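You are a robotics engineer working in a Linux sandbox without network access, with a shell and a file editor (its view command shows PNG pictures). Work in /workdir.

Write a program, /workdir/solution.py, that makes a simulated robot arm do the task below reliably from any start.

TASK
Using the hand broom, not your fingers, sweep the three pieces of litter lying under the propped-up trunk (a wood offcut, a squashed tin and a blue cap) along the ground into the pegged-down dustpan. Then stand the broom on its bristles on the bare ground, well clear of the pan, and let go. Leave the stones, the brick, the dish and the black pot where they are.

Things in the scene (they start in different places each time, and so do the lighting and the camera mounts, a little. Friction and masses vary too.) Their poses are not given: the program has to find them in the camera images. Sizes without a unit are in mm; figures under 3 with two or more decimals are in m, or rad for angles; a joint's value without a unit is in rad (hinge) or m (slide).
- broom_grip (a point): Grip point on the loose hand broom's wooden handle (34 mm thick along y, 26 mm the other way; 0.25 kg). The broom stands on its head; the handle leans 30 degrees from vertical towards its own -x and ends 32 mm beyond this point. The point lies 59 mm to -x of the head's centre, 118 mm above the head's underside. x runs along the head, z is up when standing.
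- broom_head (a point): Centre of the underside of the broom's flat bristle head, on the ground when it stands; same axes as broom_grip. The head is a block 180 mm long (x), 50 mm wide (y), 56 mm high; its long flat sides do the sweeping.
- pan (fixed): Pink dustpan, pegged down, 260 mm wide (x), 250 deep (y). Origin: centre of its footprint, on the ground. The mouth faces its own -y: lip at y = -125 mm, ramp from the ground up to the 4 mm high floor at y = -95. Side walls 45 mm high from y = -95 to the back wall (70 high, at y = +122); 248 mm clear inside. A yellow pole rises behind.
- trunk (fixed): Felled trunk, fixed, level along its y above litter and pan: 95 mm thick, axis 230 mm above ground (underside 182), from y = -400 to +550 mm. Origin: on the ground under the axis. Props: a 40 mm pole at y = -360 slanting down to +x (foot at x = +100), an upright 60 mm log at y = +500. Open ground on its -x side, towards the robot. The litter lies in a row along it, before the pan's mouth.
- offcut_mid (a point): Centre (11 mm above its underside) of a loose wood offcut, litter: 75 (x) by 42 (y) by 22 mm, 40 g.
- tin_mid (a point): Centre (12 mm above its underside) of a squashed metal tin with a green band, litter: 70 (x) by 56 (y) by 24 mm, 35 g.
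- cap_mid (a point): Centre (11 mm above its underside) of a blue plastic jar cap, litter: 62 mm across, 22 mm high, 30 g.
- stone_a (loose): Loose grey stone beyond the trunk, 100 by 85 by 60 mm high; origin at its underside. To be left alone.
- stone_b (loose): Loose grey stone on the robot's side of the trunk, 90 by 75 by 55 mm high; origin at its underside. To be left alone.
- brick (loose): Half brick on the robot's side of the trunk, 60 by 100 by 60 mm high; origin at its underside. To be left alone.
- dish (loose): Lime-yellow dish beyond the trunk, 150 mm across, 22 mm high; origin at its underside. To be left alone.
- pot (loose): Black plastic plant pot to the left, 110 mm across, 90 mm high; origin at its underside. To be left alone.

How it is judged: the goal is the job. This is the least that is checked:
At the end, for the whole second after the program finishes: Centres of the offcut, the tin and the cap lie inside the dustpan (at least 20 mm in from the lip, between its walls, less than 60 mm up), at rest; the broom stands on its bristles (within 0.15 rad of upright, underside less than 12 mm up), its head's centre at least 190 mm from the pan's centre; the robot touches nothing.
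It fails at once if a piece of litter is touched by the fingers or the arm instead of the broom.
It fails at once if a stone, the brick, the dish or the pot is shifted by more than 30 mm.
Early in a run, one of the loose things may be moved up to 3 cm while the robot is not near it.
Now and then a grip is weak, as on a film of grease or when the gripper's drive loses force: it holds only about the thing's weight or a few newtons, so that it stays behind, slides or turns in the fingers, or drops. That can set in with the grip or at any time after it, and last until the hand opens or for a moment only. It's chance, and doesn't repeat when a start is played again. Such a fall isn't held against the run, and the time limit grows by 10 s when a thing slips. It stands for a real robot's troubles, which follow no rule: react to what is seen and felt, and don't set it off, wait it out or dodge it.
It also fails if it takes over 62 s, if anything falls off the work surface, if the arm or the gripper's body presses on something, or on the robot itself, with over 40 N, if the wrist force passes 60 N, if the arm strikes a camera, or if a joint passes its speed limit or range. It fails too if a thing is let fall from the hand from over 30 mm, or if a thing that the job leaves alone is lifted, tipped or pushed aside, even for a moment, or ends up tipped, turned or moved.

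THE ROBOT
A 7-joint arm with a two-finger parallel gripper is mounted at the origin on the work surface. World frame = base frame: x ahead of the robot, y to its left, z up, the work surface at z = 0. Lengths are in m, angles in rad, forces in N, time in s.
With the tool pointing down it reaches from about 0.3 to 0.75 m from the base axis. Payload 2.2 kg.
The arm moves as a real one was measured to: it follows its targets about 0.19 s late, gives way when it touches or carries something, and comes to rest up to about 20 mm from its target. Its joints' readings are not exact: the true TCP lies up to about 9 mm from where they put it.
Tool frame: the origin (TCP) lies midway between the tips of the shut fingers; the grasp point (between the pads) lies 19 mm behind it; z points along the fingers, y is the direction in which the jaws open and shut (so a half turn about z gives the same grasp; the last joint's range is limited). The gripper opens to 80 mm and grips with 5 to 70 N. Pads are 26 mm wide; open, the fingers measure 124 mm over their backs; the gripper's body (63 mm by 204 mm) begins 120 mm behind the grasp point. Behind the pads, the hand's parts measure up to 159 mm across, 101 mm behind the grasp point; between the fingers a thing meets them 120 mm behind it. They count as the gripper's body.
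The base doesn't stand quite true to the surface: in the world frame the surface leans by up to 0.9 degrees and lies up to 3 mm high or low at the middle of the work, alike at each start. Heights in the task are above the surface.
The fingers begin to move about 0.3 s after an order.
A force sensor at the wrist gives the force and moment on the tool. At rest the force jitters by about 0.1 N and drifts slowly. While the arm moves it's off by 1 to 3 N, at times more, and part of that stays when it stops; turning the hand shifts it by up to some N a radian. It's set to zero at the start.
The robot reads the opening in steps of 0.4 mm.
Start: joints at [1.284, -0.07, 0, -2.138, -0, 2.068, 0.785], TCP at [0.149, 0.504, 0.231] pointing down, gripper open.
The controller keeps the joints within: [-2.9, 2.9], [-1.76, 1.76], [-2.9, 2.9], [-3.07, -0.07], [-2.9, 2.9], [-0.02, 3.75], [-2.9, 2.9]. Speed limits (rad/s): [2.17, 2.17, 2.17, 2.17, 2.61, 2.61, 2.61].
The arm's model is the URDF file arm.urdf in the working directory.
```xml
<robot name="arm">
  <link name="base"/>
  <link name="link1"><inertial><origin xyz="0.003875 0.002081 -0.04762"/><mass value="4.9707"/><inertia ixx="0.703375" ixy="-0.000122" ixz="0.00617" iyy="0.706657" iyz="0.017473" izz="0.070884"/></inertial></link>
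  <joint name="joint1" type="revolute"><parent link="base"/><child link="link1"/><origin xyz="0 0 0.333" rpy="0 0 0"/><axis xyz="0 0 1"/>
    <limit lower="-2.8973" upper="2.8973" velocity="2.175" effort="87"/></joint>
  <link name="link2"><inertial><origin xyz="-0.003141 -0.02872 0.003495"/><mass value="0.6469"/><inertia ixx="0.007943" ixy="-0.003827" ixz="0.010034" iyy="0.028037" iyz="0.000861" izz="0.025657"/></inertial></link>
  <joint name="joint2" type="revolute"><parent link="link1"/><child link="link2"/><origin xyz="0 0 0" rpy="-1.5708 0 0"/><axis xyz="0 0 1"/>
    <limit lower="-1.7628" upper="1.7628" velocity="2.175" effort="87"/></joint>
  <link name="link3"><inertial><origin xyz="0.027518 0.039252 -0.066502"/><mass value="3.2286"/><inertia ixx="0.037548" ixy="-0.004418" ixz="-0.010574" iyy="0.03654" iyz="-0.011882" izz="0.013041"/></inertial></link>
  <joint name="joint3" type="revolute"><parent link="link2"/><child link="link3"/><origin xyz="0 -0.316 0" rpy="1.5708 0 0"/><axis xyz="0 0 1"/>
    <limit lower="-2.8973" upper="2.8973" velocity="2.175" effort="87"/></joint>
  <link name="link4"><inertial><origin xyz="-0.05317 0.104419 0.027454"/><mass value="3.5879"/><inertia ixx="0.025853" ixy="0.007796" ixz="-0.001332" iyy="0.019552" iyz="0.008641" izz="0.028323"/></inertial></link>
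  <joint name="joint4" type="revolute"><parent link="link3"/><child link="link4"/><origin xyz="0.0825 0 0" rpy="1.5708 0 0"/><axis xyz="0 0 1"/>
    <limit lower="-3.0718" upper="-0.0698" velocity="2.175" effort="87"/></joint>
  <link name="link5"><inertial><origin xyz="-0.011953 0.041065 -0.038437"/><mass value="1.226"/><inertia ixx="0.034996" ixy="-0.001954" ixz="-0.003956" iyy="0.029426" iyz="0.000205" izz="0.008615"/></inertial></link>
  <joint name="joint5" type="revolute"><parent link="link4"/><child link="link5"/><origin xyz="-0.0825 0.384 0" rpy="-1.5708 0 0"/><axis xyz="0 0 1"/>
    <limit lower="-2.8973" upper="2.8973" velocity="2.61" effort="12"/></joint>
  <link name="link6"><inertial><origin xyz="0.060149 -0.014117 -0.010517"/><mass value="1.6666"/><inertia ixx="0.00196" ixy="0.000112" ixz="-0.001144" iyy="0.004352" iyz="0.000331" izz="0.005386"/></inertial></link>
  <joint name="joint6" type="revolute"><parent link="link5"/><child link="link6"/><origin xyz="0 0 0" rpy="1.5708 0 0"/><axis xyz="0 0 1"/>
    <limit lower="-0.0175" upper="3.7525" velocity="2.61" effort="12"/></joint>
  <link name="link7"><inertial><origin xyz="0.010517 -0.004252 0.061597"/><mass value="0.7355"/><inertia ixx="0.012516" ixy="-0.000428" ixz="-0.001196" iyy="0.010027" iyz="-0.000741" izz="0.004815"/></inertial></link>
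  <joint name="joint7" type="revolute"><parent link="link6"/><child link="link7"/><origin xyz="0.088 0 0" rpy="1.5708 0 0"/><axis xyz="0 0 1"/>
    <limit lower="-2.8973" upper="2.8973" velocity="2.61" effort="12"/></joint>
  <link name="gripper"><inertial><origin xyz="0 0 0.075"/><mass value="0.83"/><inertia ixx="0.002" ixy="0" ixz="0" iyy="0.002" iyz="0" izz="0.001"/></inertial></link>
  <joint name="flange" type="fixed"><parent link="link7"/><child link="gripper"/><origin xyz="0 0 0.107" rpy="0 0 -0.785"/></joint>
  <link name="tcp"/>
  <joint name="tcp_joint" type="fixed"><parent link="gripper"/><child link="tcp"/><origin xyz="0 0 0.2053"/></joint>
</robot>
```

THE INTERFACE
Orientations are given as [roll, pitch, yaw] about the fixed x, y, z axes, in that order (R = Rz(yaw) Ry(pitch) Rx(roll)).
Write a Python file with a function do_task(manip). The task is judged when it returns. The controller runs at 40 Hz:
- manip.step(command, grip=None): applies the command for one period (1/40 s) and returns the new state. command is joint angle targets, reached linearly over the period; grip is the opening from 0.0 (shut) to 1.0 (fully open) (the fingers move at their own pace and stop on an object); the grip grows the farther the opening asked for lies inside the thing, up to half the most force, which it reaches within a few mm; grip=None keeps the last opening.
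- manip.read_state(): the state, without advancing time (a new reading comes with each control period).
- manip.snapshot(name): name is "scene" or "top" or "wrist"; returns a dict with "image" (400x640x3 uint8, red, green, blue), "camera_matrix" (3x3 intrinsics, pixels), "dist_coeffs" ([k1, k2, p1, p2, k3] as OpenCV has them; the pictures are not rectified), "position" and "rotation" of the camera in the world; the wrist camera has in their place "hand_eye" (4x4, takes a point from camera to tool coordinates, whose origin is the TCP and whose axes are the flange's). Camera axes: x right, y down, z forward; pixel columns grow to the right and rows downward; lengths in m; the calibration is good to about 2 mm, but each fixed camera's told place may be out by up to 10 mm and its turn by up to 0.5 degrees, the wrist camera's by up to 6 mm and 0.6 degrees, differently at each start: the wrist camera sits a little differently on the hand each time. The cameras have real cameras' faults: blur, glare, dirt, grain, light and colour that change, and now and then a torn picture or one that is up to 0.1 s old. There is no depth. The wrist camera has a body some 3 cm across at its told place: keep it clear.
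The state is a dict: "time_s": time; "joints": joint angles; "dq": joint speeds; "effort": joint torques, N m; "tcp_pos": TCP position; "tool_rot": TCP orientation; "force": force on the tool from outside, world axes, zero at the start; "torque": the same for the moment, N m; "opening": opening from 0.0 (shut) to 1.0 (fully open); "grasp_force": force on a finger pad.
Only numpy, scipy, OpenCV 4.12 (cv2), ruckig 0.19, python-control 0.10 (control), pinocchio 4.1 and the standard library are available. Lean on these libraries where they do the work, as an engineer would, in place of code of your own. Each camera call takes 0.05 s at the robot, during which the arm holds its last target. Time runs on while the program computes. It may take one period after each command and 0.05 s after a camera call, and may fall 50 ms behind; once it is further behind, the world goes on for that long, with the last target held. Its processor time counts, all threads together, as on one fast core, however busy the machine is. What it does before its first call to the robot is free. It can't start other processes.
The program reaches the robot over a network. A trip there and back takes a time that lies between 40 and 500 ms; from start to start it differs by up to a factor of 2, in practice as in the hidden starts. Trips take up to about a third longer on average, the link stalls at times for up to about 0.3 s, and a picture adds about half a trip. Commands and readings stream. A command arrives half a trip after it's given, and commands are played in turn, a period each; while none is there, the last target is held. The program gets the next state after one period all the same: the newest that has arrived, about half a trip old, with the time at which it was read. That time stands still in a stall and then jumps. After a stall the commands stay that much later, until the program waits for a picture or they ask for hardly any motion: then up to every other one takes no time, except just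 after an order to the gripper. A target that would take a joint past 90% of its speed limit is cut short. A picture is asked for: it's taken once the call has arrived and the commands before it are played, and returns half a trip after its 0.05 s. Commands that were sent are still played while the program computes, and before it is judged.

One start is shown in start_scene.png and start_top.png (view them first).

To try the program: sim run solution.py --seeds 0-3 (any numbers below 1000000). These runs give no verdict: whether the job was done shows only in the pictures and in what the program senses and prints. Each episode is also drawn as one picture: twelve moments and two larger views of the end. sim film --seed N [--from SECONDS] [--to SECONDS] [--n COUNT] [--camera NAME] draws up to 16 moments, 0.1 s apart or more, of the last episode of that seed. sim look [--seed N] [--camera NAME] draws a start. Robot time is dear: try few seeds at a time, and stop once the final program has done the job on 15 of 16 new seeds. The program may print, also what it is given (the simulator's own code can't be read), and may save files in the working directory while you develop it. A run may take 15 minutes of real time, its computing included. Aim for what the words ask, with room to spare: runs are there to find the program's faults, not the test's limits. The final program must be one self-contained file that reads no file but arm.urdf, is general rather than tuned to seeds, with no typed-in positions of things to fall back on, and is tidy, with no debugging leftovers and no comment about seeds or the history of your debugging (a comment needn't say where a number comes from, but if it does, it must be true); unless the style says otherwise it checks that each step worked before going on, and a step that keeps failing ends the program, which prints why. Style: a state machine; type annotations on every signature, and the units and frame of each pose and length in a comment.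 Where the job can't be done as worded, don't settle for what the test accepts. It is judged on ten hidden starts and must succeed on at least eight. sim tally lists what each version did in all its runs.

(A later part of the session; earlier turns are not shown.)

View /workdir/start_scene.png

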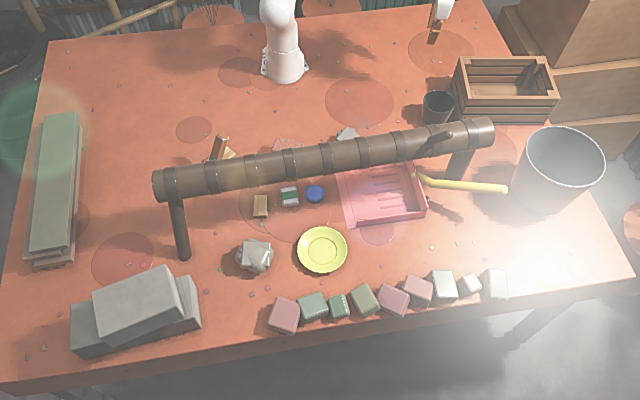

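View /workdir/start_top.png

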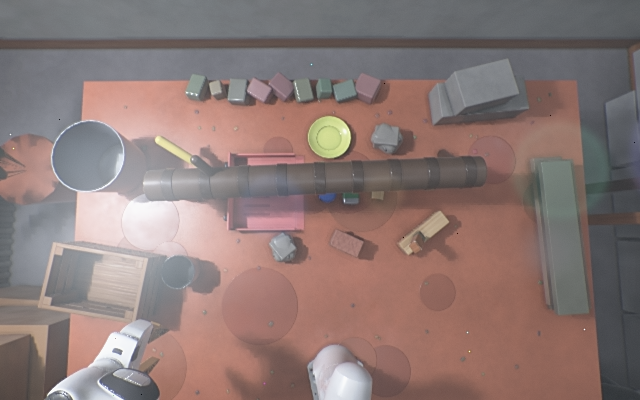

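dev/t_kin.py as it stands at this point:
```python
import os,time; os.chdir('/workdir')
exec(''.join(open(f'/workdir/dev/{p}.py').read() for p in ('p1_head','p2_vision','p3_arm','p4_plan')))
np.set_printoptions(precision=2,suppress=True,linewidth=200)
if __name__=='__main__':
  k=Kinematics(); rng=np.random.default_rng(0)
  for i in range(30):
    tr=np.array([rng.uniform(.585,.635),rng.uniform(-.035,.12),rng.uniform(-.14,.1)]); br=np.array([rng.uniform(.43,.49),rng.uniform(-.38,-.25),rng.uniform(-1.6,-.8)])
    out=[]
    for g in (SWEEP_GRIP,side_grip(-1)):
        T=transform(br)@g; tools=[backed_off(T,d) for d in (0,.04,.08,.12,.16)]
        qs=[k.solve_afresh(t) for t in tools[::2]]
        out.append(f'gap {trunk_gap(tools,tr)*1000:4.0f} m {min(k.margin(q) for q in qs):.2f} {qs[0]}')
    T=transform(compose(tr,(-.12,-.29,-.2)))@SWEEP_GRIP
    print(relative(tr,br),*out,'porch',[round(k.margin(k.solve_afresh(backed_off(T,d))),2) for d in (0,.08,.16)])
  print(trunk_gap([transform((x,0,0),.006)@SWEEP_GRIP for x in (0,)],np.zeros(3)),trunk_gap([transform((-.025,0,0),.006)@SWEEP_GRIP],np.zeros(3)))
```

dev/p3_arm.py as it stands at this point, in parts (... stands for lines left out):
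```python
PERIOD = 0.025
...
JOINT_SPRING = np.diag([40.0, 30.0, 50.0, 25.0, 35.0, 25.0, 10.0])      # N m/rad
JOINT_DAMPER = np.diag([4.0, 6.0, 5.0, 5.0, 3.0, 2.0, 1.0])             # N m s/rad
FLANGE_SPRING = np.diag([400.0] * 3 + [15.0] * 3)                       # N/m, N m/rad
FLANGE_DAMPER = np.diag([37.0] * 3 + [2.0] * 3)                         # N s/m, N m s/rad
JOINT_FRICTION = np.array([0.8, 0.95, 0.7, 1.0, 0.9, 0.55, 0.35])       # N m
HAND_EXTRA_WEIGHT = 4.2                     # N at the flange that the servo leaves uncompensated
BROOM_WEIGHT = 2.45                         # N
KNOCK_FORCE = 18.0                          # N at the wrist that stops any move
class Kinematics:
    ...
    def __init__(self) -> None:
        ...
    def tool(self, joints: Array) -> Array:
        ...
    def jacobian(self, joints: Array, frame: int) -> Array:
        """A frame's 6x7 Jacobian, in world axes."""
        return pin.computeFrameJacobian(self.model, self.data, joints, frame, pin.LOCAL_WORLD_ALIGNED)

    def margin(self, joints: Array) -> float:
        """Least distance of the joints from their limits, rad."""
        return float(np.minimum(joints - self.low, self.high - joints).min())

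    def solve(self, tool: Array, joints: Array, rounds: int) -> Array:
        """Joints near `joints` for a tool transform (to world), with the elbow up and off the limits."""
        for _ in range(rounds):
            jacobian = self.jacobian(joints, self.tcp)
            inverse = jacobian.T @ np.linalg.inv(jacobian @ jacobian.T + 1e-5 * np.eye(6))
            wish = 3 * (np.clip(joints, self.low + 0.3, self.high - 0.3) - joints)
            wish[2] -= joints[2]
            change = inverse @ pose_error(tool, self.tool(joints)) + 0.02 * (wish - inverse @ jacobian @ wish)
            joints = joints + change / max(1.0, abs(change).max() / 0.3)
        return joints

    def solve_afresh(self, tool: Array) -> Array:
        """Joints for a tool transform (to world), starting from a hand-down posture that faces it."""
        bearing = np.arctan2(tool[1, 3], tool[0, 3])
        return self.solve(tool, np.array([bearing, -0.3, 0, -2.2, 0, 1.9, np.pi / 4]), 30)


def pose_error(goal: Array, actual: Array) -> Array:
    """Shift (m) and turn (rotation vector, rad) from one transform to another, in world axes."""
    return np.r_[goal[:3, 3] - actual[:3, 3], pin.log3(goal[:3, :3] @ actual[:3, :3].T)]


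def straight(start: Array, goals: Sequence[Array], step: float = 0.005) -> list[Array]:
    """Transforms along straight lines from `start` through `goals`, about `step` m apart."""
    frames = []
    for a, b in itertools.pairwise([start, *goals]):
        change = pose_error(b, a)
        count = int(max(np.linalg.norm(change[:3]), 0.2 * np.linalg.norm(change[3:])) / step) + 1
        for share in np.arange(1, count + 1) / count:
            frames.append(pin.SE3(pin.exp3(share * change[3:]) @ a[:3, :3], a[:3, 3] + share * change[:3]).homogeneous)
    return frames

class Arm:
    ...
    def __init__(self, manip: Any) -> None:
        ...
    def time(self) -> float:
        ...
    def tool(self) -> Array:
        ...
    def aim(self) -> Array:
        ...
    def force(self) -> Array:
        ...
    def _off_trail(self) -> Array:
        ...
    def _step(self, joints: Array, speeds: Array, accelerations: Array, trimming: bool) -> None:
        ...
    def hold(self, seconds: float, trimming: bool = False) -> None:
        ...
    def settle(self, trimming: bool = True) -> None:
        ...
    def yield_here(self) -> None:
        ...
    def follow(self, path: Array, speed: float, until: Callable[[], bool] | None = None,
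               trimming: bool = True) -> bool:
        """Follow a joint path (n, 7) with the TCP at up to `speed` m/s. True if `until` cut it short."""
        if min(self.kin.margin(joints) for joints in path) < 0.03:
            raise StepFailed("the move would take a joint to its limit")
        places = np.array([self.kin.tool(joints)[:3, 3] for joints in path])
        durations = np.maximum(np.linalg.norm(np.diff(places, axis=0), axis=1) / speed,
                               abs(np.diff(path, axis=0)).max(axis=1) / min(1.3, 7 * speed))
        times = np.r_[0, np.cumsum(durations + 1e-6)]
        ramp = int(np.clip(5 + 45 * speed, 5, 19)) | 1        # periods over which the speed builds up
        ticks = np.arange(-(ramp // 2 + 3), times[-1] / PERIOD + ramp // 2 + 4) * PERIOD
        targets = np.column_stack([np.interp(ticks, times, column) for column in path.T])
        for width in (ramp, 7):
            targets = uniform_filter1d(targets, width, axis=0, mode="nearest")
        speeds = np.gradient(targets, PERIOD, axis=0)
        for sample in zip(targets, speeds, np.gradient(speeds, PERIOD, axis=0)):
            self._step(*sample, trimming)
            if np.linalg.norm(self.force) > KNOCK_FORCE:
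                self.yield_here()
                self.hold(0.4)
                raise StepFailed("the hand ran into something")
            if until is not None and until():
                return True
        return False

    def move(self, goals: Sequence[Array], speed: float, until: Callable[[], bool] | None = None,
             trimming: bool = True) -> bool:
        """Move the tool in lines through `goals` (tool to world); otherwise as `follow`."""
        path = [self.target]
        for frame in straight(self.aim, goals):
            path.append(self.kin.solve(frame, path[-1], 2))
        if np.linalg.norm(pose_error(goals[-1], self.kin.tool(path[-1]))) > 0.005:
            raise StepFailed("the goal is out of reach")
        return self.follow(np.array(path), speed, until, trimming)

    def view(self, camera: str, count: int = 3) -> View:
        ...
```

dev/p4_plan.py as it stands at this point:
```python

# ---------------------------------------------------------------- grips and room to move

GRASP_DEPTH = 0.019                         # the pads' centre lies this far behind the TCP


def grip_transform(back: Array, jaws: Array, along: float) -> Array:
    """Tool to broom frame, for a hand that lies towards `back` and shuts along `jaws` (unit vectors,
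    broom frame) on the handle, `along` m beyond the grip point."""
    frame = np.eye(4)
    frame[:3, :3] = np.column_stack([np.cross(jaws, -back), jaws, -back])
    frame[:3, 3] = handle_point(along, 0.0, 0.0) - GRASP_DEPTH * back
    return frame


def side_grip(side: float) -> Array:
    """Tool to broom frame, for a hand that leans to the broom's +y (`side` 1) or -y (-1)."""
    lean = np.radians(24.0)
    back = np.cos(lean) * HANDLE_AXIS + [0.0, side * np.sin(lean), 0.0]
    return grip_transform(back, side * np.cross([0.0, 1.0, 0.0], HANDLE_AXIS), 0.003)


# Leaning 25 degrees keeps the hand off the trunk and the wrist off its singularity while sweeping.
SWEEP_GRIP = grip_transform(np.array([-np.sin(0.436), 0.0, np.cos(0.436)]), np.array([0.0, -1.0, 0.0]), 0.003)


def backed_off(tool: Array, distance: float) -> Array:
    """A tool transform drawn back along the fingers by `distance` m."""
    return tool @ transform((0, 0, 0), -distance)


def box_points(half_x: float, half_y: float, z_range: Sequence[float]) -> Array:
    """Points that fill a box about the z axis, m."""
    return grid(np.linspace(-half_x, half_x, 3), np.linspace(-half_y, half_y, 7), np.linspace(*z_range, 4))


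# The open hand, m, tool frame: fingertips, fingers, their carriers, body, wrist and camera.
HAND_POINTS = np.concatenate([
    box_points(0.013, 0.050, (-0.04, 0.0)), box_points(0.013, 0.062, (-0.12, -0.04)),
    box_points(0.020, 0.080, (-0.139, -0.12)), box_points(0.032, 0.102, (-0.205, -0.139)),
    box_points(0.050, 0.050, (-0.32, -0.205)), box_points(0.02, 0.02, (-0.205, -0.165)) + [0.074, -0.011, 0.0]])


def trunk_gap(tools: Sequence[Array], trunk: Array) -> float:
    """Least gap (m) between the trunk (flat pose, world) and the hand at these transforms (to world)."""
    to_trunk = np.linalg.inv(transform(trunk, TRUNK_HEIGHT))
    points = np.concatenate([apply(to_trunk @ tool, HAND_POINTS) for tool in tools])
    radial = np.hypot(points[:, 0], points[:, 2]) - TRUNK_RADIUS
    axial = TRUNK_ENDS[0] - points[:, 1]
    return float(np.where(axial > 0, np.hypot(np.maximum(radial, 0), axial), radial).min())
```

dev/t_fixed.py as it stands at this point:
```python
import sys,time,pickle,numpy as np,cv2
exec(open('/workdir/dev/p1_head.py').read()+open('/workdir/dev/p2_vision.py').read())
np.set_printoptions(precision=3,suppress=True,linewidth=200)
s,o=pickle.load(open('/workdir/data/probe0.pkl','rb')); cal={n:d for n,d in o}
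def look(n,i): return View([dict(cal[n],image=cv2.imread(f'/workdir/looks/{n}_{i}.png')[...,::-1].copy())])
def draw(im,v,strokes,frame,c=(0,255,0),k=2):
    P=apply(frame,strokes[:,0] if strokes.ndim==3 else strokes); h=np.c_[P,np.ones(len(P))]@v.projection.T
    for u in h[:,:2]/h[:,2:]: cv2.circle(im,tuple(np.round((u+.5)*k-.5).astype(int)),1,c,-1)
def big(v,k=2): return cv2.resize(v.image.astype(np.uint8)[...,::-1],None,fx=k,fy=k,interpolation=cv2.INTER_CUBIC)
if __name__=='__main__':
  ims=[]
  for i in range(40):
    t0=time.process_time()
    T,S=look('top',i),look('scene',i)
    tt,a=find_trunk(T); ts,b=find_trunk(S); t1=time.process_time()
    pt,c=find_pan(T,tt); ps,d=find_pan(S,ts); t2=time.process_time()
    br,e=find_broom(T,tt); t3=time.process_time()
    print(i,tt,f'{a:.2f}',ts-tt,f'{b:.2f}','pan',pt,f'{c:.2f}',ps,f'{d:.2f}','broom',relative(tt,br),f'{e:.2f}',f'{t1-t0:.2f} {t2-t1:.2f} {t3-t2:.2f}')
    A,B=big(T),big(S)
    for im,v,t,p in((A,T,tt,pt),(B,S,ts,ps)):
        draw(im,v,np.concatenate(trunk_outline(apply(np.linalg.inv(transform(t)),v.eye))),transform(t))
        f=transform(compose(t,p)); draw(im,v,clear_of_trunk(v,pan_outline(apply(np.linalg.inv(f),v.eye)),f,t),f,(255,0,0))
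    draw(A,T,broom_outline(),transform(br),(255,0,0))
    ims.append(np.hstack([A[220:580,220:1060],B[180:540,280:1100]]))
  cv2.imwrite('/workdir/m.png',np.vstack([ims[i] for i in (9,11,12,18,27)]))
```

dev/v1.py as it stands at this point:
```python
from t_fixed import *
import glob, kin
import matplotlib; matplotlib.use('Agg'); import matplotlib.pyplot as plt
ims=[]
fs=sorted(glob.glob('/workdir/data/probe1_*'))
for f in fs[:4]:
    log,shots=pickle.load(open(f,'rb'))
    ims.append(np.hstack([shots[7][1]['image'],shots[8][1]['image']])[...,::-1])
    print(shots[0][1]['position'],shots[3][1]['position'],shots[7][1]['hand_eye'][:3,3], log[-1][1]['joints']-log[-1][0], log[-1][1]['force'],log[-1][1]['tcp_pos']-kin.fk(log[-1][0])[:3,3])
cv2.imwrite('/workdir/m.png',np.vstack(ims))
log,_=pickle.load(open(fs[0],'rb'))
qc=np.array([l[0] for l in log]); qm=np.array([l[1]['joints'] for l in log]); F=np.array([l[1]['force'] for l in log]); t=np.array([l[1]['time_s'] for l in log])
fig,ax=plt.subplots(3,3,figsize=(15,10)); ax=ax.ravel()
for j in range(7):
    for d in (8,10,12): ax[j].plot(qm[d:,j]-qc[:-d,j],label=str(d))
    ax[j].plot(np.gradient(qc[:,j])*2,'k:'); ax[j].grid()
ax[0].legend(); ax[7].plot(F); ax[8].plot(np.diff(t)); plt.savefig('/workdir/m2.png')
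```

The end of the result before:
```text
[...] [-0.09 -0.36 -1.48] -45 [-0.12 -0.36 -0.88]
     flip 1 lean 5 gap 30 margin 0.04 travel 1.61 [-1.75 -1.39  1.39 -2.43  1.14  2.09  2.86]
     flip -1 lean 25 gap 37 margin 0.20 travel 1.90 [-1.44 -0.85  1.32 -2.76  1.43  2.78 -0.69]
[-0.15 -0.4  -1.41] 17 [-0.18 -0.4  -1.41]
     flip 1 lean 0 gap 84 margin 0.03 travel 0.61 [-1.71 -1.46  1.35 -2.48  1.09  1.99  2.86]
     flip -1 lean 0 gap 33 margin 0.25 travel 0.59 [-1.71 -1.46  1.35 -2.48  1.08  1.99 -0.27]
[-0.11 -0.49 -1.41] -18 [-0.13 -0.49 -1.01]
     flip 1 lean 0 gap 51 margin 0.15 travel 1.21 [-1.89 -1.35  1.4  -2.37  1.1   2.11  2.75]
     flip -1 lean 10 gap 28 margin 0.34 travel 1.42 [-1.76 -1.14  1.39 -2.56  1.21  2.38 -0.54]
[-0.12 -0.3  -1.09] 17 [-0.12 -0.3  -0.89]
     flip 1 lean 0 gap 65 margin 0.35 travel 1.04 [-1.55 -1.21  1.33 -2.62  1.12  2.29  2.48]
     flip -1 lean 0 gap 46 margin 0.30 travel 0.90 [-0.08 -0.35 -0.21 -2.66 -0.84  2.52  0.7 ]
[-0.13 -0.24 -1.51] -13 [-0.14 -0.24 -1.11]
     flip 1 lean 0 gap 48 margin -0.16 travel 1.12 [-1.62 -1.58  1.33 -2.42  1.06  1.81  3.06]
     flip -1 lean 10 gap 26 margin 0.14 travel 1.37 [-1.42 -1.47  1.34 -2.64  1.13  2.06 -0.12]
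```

```bash
cd /workdir/dev; python3 - <<'E'
s=open('p3_arm.py').read()
s=s.replace("def solve(self, tool: Array, joints: Array, rounds: int) -> Array:","def solve(self, tool: Array, joints: Array, rounds: int, pull: float = 0.02) -> Array:")
s=s.replace("+ 0.02 * (wish","+ pull * (wish")
a=s.index("    def solve_afresh"); b=s.index("def pose_error")
s=s[:a]+'''    def solve_afresh(self, tool: Array) -> Array:
        """Joints for a tool transform (to world), starting from a hand-down posture that faces it."""
        bearing = np.arctan2(tool[1, 3], tool[0, 3])
        twist = (np.pi / 4 + bearing - flat(tool)[2]) % (2 * np.pi)
        return max((self.solve(tool, np.array([bearing, -0.3, 0, -2.2, 0, 1.9, last]), 25, 0.2)
                    for last in (twist, twist - 2 * np.pi)), key=self.margin)

    def trace(self, joints: Array, goals: Sequence[Array]) -> Array:
        """Joint path (n, 7) from `joints` that takes the tool in lines through `goals` (to world)."""
        path = [joints]
        for frame in straight(self.tool(joints), goals):
            path.append(self.solve(frame, path[-1], 2))
        return np.array(path)


'''+s[b:]
s=s.replace('''        path = [self.target]
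        for frame in straight(self.aim, goals):
            path.append(self.kin.solve(frame, path[-1], 2))
''','''        path = self.kin.trace(self.target, goals)
''').replace("self.follow(np.array(path), speed","self.follow(path, speed")
s=s.replace("abs(np.diff(path, axis=0)).max(axis=1) / min(1.3, 7 * speed))","(abs(np.diff(path, axis=0)) / self.kin.model.velocityLimit).max(axis=1)\n                               / min(0.6, 3 * speed))")
open('p3_arm.py','w').write(s)
s=open('p4_plan.py').read()
a=s.index("def side_grip"); b=s.index("def backed_off")
s=s[:a]+'''def side_grip(lean: float, camera_side: float) -> Array:
    """Tool to broom frame, for a hand turned a quarter about the handle. It leans by `lean` rad to the
    broom's -y, with its camera to the broom's +y (`camera_side` 1) or -y (-1)."""
    back = np.cos(lean) * HANDLE_AXIS - [0.0, np.sin(lean), 0.0]
    return grip_transform(back, camera_side * np.cross([0.0, 1.0, 0.0], HANDLE_AXIS), 0.003)


# Leaning 25 degrees keeps the hand off the trunk and the wrist off its singularity while sweeping.
SWEEP_GRIP = grip_transform(np.array([-np.sin(0.436), 0.0, np.cos(0.436)]), np.array([0.0, -1.0, 0.0]), 0.003)
# For fetching a broom that stands too near the trunk for the sweeping grip.
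FETCH_GRIPS = (side_grip(0.05, 1.0), side_grip(0.14, -1.0))


'''+s[b:]
s+='''
def approach(broom: Array, grip: Array) -> list[Array]:
    """Tool transforms (to world) for taking a broom at a flat pose (world): look, line up, grip."""
    tool = transform(broom) @ grip
    return [backed_off(transform(compose(broom, (0.04, 0, 0))) @ grip, 0.19), backed_off(tool, 0.075), tool]


def grip_fits(kin: Kinematics, broom: Array, grip: Array, trunk: Array, gap: float) -> bool:
    """Whether the arm can take the broom so, `gap` m clear of the trunk (flat poses, world)."""
    look, *rest = approach(broom, grip)
    return (trunk_gap(straight(look, rest, 0.02), trunk) >= gap
            and min(map(kin.margin, kin.trace(kin.solve_afresh(look), rest))) > 0.08)


def roomy_place(kin: Kinematics, broom: Array, trunk: Array) -> Array:
    """The nearest flat pose (world) at which the sweeping grip fits easily."""
    shifts = grid(-np.arange(0.0, 0.13, 0.015), [0.0], [0.0, 0.2, 0.4, 0.6])
    for shift in sorted(shifts, key=lambda s: 0.08 * s[2] - s[0]):
        place = compose(trunk, relative(trunk, broom) + shift)
        if grip_fits(kin, place, SWEEP_GRIP, trunk, 0.045):
            return place
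    raise StepFailed("there is no place with room to grip the broom for sweeping")


def swing(kin: Kinematics, start: Array, goal: Array, trunk: Array) -> Array:
    """Joint path (n, 7) between two postures, arched up and back as far as the trunk demands."""
    shares = np.linspace(0, 1, 40)[:, None]
    needed = min(0.08, 0.8 * trunk_gap([kin.tool(start), kin.tool(goal)], trunk))
    for arch in (0.0, 0.1, 0.2, 0.3, 0.45):
        path = start + shares * (goal - start) - arch * np.sin(np.pi * shares) * np.eye(7)[1]
        tools = [kin.tool(joints) for joints in path]
        heights = [tool[2, 3] for tool in tools]
        if trunk_gap(tools, trunk) >= needed and min(heights) > min(heights[0], heights[-1]) - 0.015:
            return path
    raise StepFailed("there is no way past the trunk")

'''
open('p4_plan.py','w').write(s)
s=open('p2_vision.py').read()
s+='''

def find_broom_closely(view: View, guess: Array) -> tuple[Array, float]:
    """The standing broom's flat pose near `guess` (both world) in a wrist picture, and the fit's score."""
    strokes, frame = broom_outline(), transform(guess)
    nearby = upright(grid(np.arange(-0.06, 0.061, 0.005), np.arange(-0.06, 0.061, 0.004), np.arange(-0.3, 0.31, 0.06)))
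    fits = []
    for start in (frame, frame @ transform((0, 0, np.pi))):
        rough, _ = best_fit(view, strokes[::2], start @ nearby, 2.0)
        fits.append(refine(view, strokes, rough, (0.006, 0.004, 0.05), 1.0))
    frame, score = max(fits, key=lambda fit: fit[1])
    return flat(frame), score

'''
open('p2_vision.py','w').write(s)
E
cat > rec.py <<'E'

# ---- development recorder
import pickle as _pickle, time as _time, traceback as _tb
class _Rec:
    def __init__(s,m): s.m=m; s.log=[]; s.shots=[]; s.arm=None; s.notes=[]
    def read_state(s): return s.m.read_state()
    def step(s,c,grip=None):
        st=s.m.step(c,grip); a=_ARM[0]; s.log.append((np.array(c),grip,st,a.target.copy(),a.trim.copy())); return st
    def snapshot(s,n):
        d=s.m.snapshot(n); s.shots.append((n,d,s.m.read_state(),len(s.log))); return d
_ARM=[None]; _NOTES=[]
_init=Arm.__init__
def _i(self,m): _init(self,m); _ARM[0]=self
Arm.__init__=_i
np.set_printoptions(precision=3,suppress=True,linewidth=200)
def note(*a):
    _NOTES.append((_ARM[0].time,len(_ARM[0].manip.shots),a)); print(f'{_ARM[0].time:5.1f}',*[f'{x:.3f}' if isinstance(x,float) else x for x in a])
_do=do_task
def do_task(manip):
    r=_Rec(manip)
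    try: _do(r)
    except Exception: print(_tb.format_exc())
    name=f'/workdir/data/run_{int(_time.time()*1000)%10**9}.pkl'; print(name)
    _pickle.dump((r.log,r.shots,_NOTES),open(name,'wb'))
E
cat > exp1.py <<'E'
def do_task(manip):
    arm=Arm(manip); kin=arm.kin
    T,S=arm.view('top'),arm.view('scene')
    (tt,a),(ts,b)=find_trunk([T,S]); trunk=(tt+ts)/2; pan,c=find_pan(S,ts); br,e=find_broom(T,tt)
    broom=compose(trunk,relative(tt,br)); note('trunk',tt,ts,'pan',pan,'broom',br,relative(tt,br))
    assert grip_fits(kin,broom,SWEEP_GRIP,trunk,0.025)
    arm.follow(swing(kin,arm.target,kin.solve_afresh(approach(broom,SWEEP_GRIP)[0]),trunk),0.5); arm.settle(); note('look')
    broom,sc=find_broom_closely(arm.view('wrist',1),broom); note('wrist broom',broom,sc)
    assert sc>0.3
    _,pre,g=approach(broom,SWEEP_GRIP)
    arm.move([pre],0.2); arm.settle(); arm.view('wrist',1); arm.move([g],0.1); arm.settle(); note('at',pose_error(g,arm.tool),arm.force); arm.view('wrist',1)
    arm.opening=0.0; arm.hold(1.3); note('shut',arm.state['opening']*80,arm.state['grasp_force'],arm.force,pose_error(g,arm.tool)); arm.view('wrist',1)
    grip=np.linalg.inv(transform(broom))@arm.tool
    grip=SWEEP_GRIP
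    arm.load=BROOM_WEIGHT
    arm.move([transform(broom,0.015)@grip],0.05); arm.settle(); arm.hold(0.3); note('lifted',arm.force); arm.view('wrist',1)
    at=lambda x,y,yaw,z: transform(compose(trunk,(x,y,yaw)),z)@grip
    arm.move([at(-0.09,-0.28,-0.15,0.015),at(-0.035,-0.25,0,0.015)],0.12); arm.settle(); note('entry',arm.force); arm.view('wrist',1); arm.view('scene')
    def touch(x,y):
        arm.hold(0.2); f0=arm.force[2]
        hit=arm.move([at(x,y,0,-0.02)],0.015,lambda:arm.force[2]-f0>3.5,False); arm.settle(False); arm.hold(.2)
        z=(arm.tool@np.linalg.inv(grip))[2,3]; note('touch',hit,z,arm.force[2]-f0,(arm.aim@np.linalg.inv(grip))[2,3]); arm.view('wrist',1); arm.view('scene'); return z
    z=touch(-0.035,-0.25)
    arm.move([at(-0.035,-0.25,0,z+0.008)],0.04); arm.settle(); note('up')
    y1=pan[1]-0.125-0.025-0.05
    arm.move([at(-0.02,y1,0,z+0.008)],0.09); arm.settle(); note('stroke'); arm.view('wrist',1); arm.view('scene')
    z=touch(-0.02,y1)
    arm.move([at(-0.02,y1,0,z+0.010)],0.04); arm.settle(); note('up')
    arm.move([at(pan[0]-0.01,pan[1]-0.075-0.025,0,z+0.010)],0.07); arm.settle(); note('in'); arm.view('wrist',1); arm.view('scene')
    arm.move([at(-0.02,y1,0,z+0.012),at(-0.035,-0.25,0,z+0.012)],0.15); arm.settle(); note('back');arm.view('scene'); arm.view('top')
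    z=touch(-0.035,-0.25)
    arm.load=0; arm.opening=1.0; arm.hold(1.0); arm.move([backed_off(arm.aim,0.08)],0.1); arm.settle(); arm.view('wrist',1); note('done')
E
cat p1_head.py p2_vision.py p3_arm.py p4_plan.py exp1.py rec.py > try.py; cd ..; sim run dev/try.py --seeds 1
```

```text
seed 1: ran (40.01 s, 0.28 s of it while the program computed)
  peaks (forces smoothed over 0.04 s; joint_speed as a share of its limit): {'wrist_N': 4.08, 'joint_speed': 0.45}
  printed:
      1.0 trunk [0.599 0.126 0.089] [0.61  0.113 0.091] pan [-0.01   0.263 -0.   ] broom [ 0.459 -0.251 -1.039] [-0.174 -0.362 -1.129]
      3.7 look
      3.9 wrist broom [ 0.499 -0.277 -0.989] 0.778
      6.8 at [-0.    -0.001 -0.002  0.001  0.002  0.001] [-1.34   0.845 -0.572]
      8.3 shut 32.353 34.829 [-0.928  1.04  -1.268] [-0.    -0.001 -0.001  0.001  0.001  0.001]
      9.6 lifted [-1.336  0.961 -2.738]
     12.9 entry [-0.608  0.104 -2.537]
     15.9 touch True 0.002 5.309 -0.006
     17.5 up
     21.6 stroke
     24.3 touch True 0.001 5.084 -0.007
     26.0 up
     28.0 in
     32.1 back
     35.3 touch True 0.002 5.947 -0.007
     38.6 done
    /workdir/data/run_222166505.pkl
seed 1 drawn, picture: /workdir/pics/film_7_1.png
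1 run
```

```bash
cd /workdir/dev; cat > v2.py <<'E'
import sys,glob,os
from t_kin import *
import pickle
import matplotlib; matplotlib.use('Agg'); import matplotlib.pyplot as plt
f=sys.argv[1] if len(sys.argv)>1 else max(glob.glob('/workdir/data/run_*'),key=os.path.getmtime)
log,shots,notes=pickle.load(open(f,'rb')); k=Kinematics()
W=[d['image'][...,::-1] for n,d,s,i in shots if n=='wrist']; W+= [W[0]*0]*(-len(W)%3)
cv2.imwrite('/workdir/m.png',cv2.resize(np.vstack([np.hstack(W[i:i+3]) for i in range(0,len(W),3)]),None,fx=.8,fy=.8,interpolation=cv2.INTER_AREA))
t=np.array([l[2]['time_s'] for l in log]); G=np.linalg.inv(SWEEP_GRIP)
A=np.array([k.tool(l[2]['joints'])@G for l in log]); R=np.array([k.tool(l[3])@G for l in log])
fig,ax=plt.subplots(6,1,figsize=(18,15),sharex=True)
ax[0].plot(t,A[:,2,3]*1e3,t,R[:,2,3]*1e3); ax[0].set_ylim(-10,25)
ax[1].plot(t,A[:,:2,3],t,R[:,:2,3])
ax[2].plot(t,np.degrees(A[:,2,:2])); ax[2].set_ylim(-2,2)
ax[3].plot(t,[l[2]['force'] for l in log]); ax[4].plot(t,[l[4] for l in log]); ax[4].legend(range(1,8)); ax[5].plot(t,[l[2]['torque'] for l in log]); ax[5].plot(t,[l[2]['grasp_force']/100 for l in log],'k');ax[5].plot(t,[l[2]['opening'] for l in log],'k:')
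for a in ax: a.grid()
plt.tight_layout(); plt.savefig('/workdir/m2.png',dpi=85)
E
python3 v2.py
```

View /workdir/pics/film_7_1.png

View /workdir/m.png

View /workdir/m2.png

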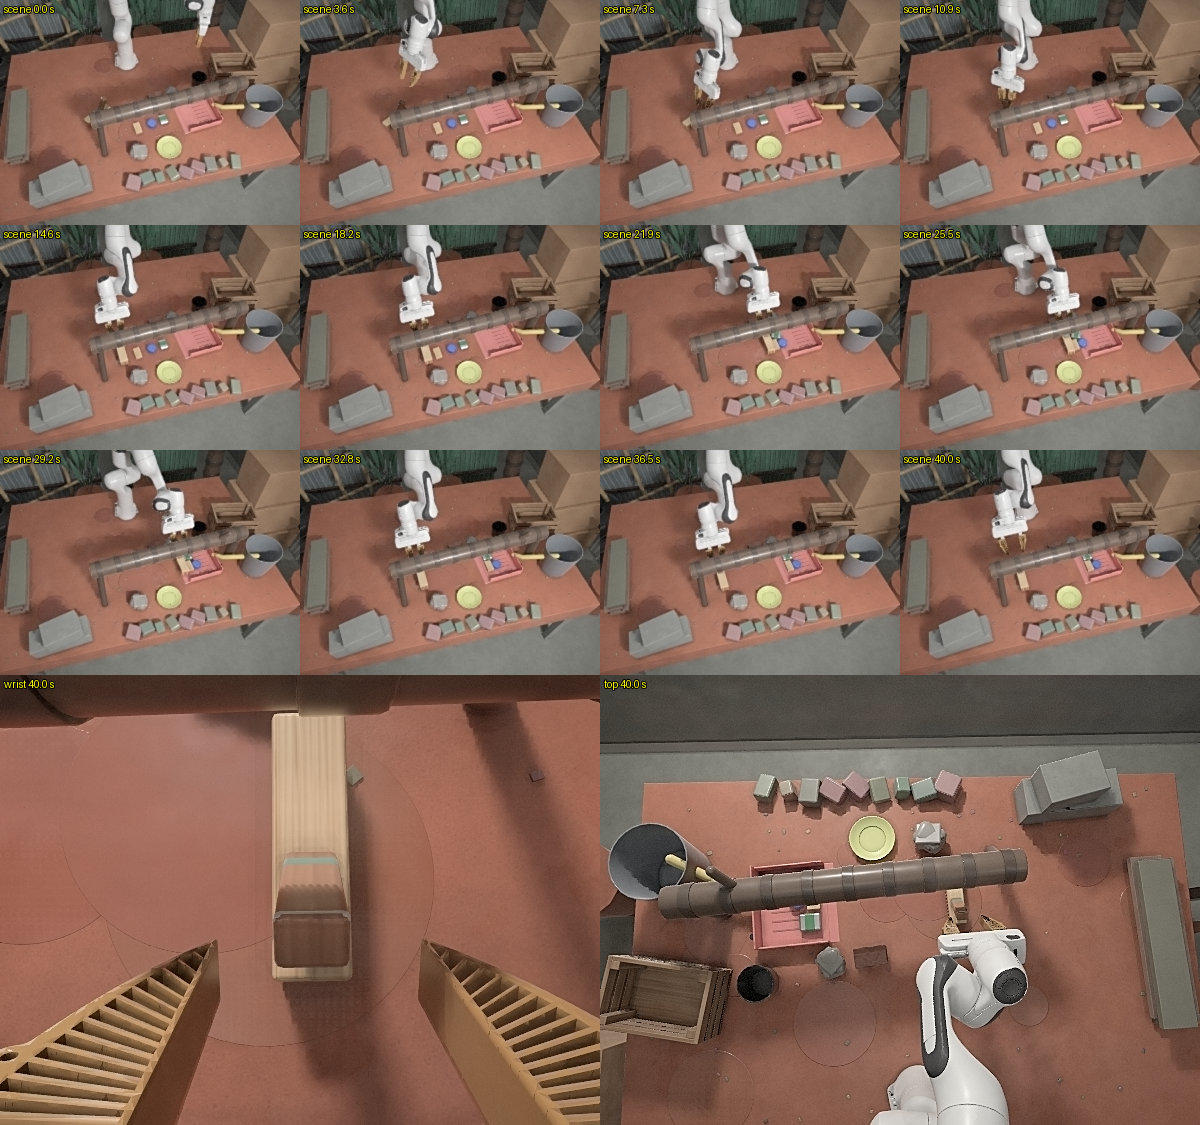

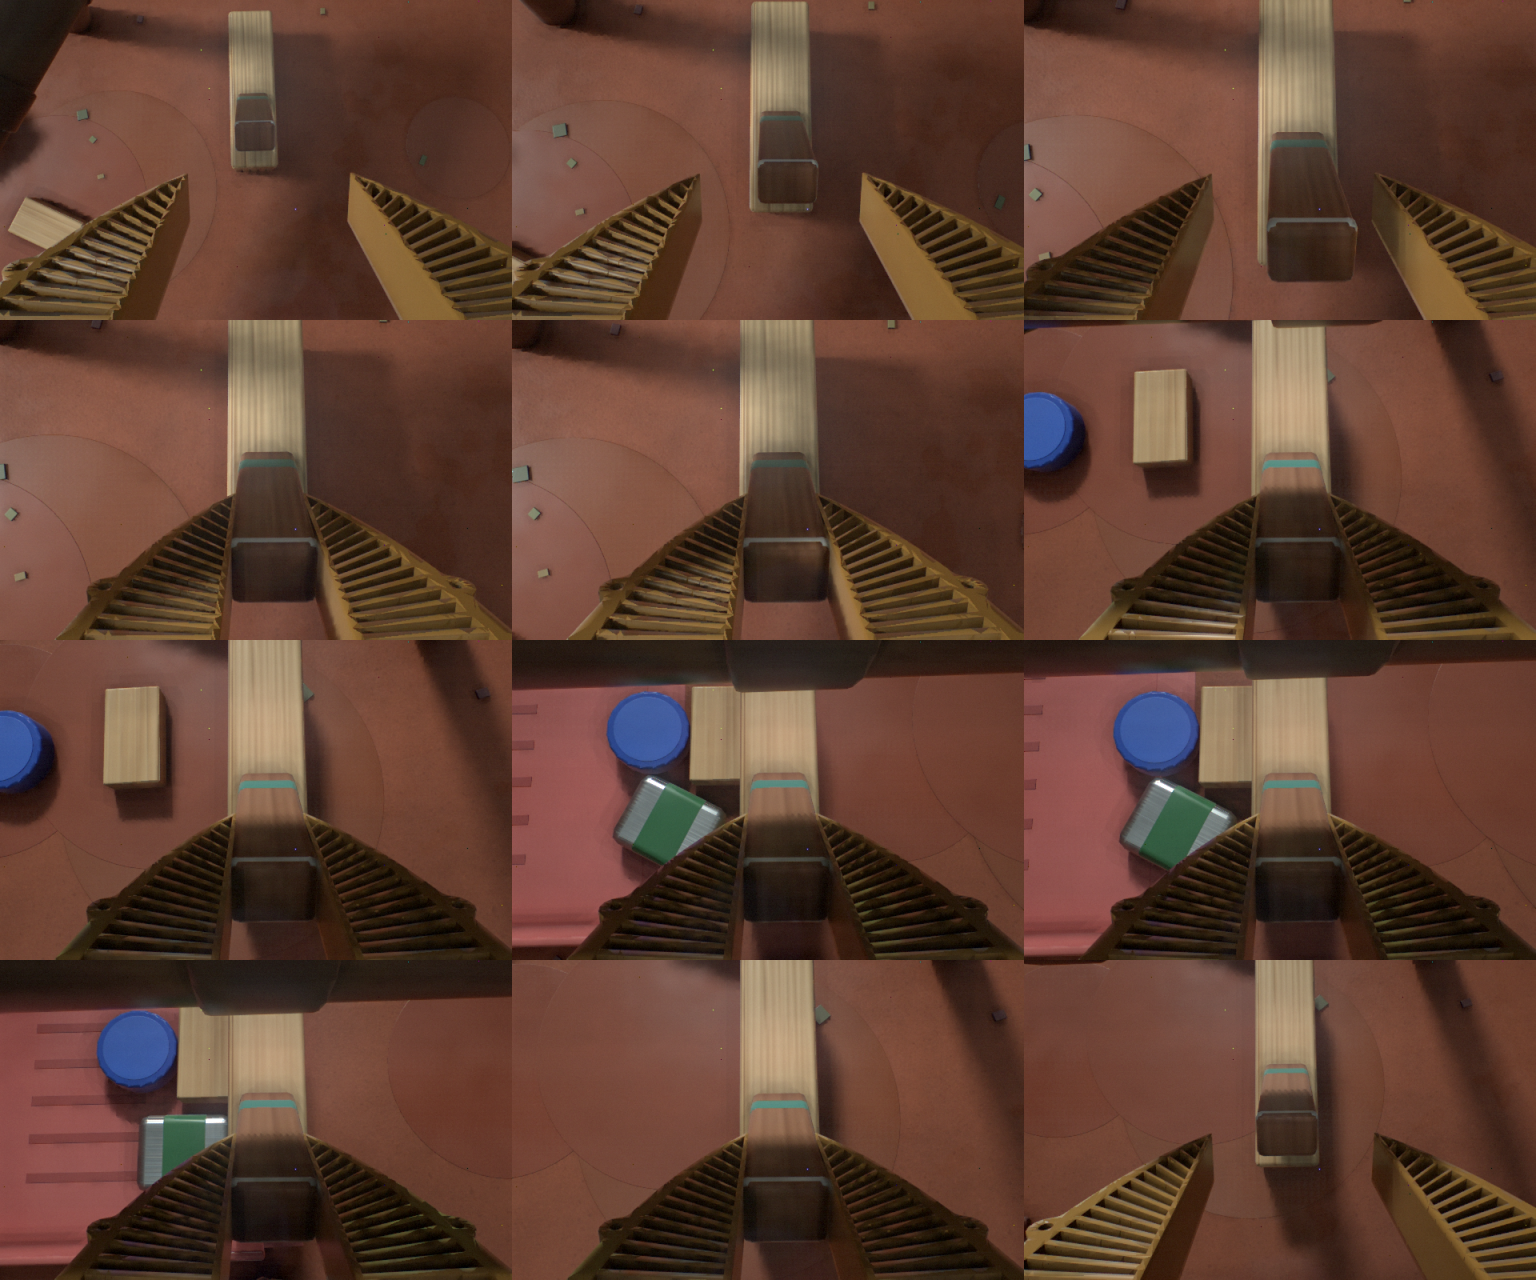

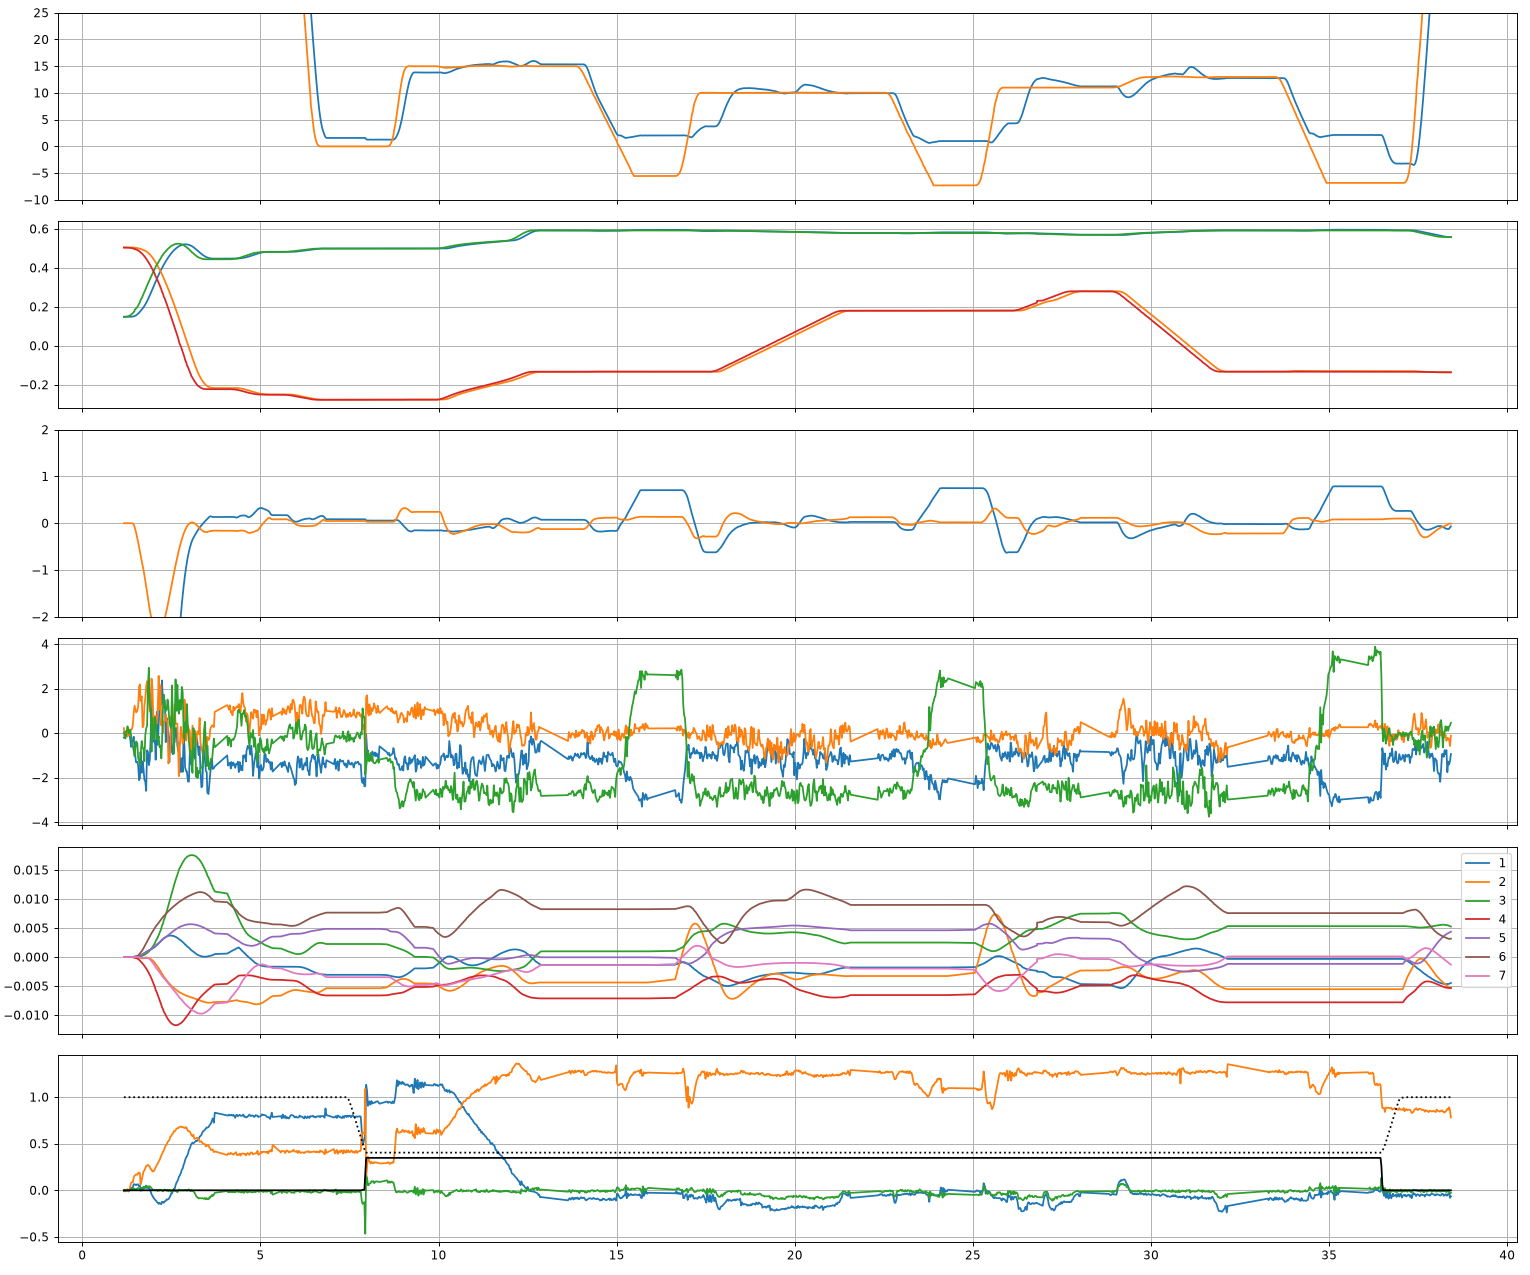

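```bash
cd /workdir/dev; cat > v3.py <<'E'
import sys,glob,os
from t_kin import *
import pickle
f=max(glob.glob('/workdir/data/run_*'),key=os.path.getmtime)
log,shots,notes=pickle.load(open(f,'rb')); k=Kinematics()
S=[x for x in shots if x[0]=='scene']; V=[(View([d for _,d,_,_ in S[i:i+3]]),S[i][2]) for i in range(0,len(S),3)]
ts=notes[0][2][2]; ims=[]
for v,s in V[1:]:
    im=cv2.resize(v.image.astype(np.uint8)[140:260,220:480,::-1],None,fx=3.2,fy=3.2,interpolation=cv2.INTER_CUBIC)
    B=k.tool(s['joints'])@np.linalg.inv(SWEEP_GRIP); h=np.c_[apply(B,rectangle(HEAD_HALF,.056)),np.ones(5)]@v.projection.T
    for u in h[:,:2]/h[:,2:]: cv2.circle(im,np.round((u-[220,140]+.5)*3.2).astype(int).tolist(),2,(0,255,0),-1)
    ims.append(im)
ims+=[ims[0]*0]*(len(ims)%2)
cv2.imwrite('/workdir/m.png',np.vstack([np.hstack(ims[i:i+2]) for i in range(0,len(ims),2)]))
E
python3 v3.py
```

View /workdir/m.png

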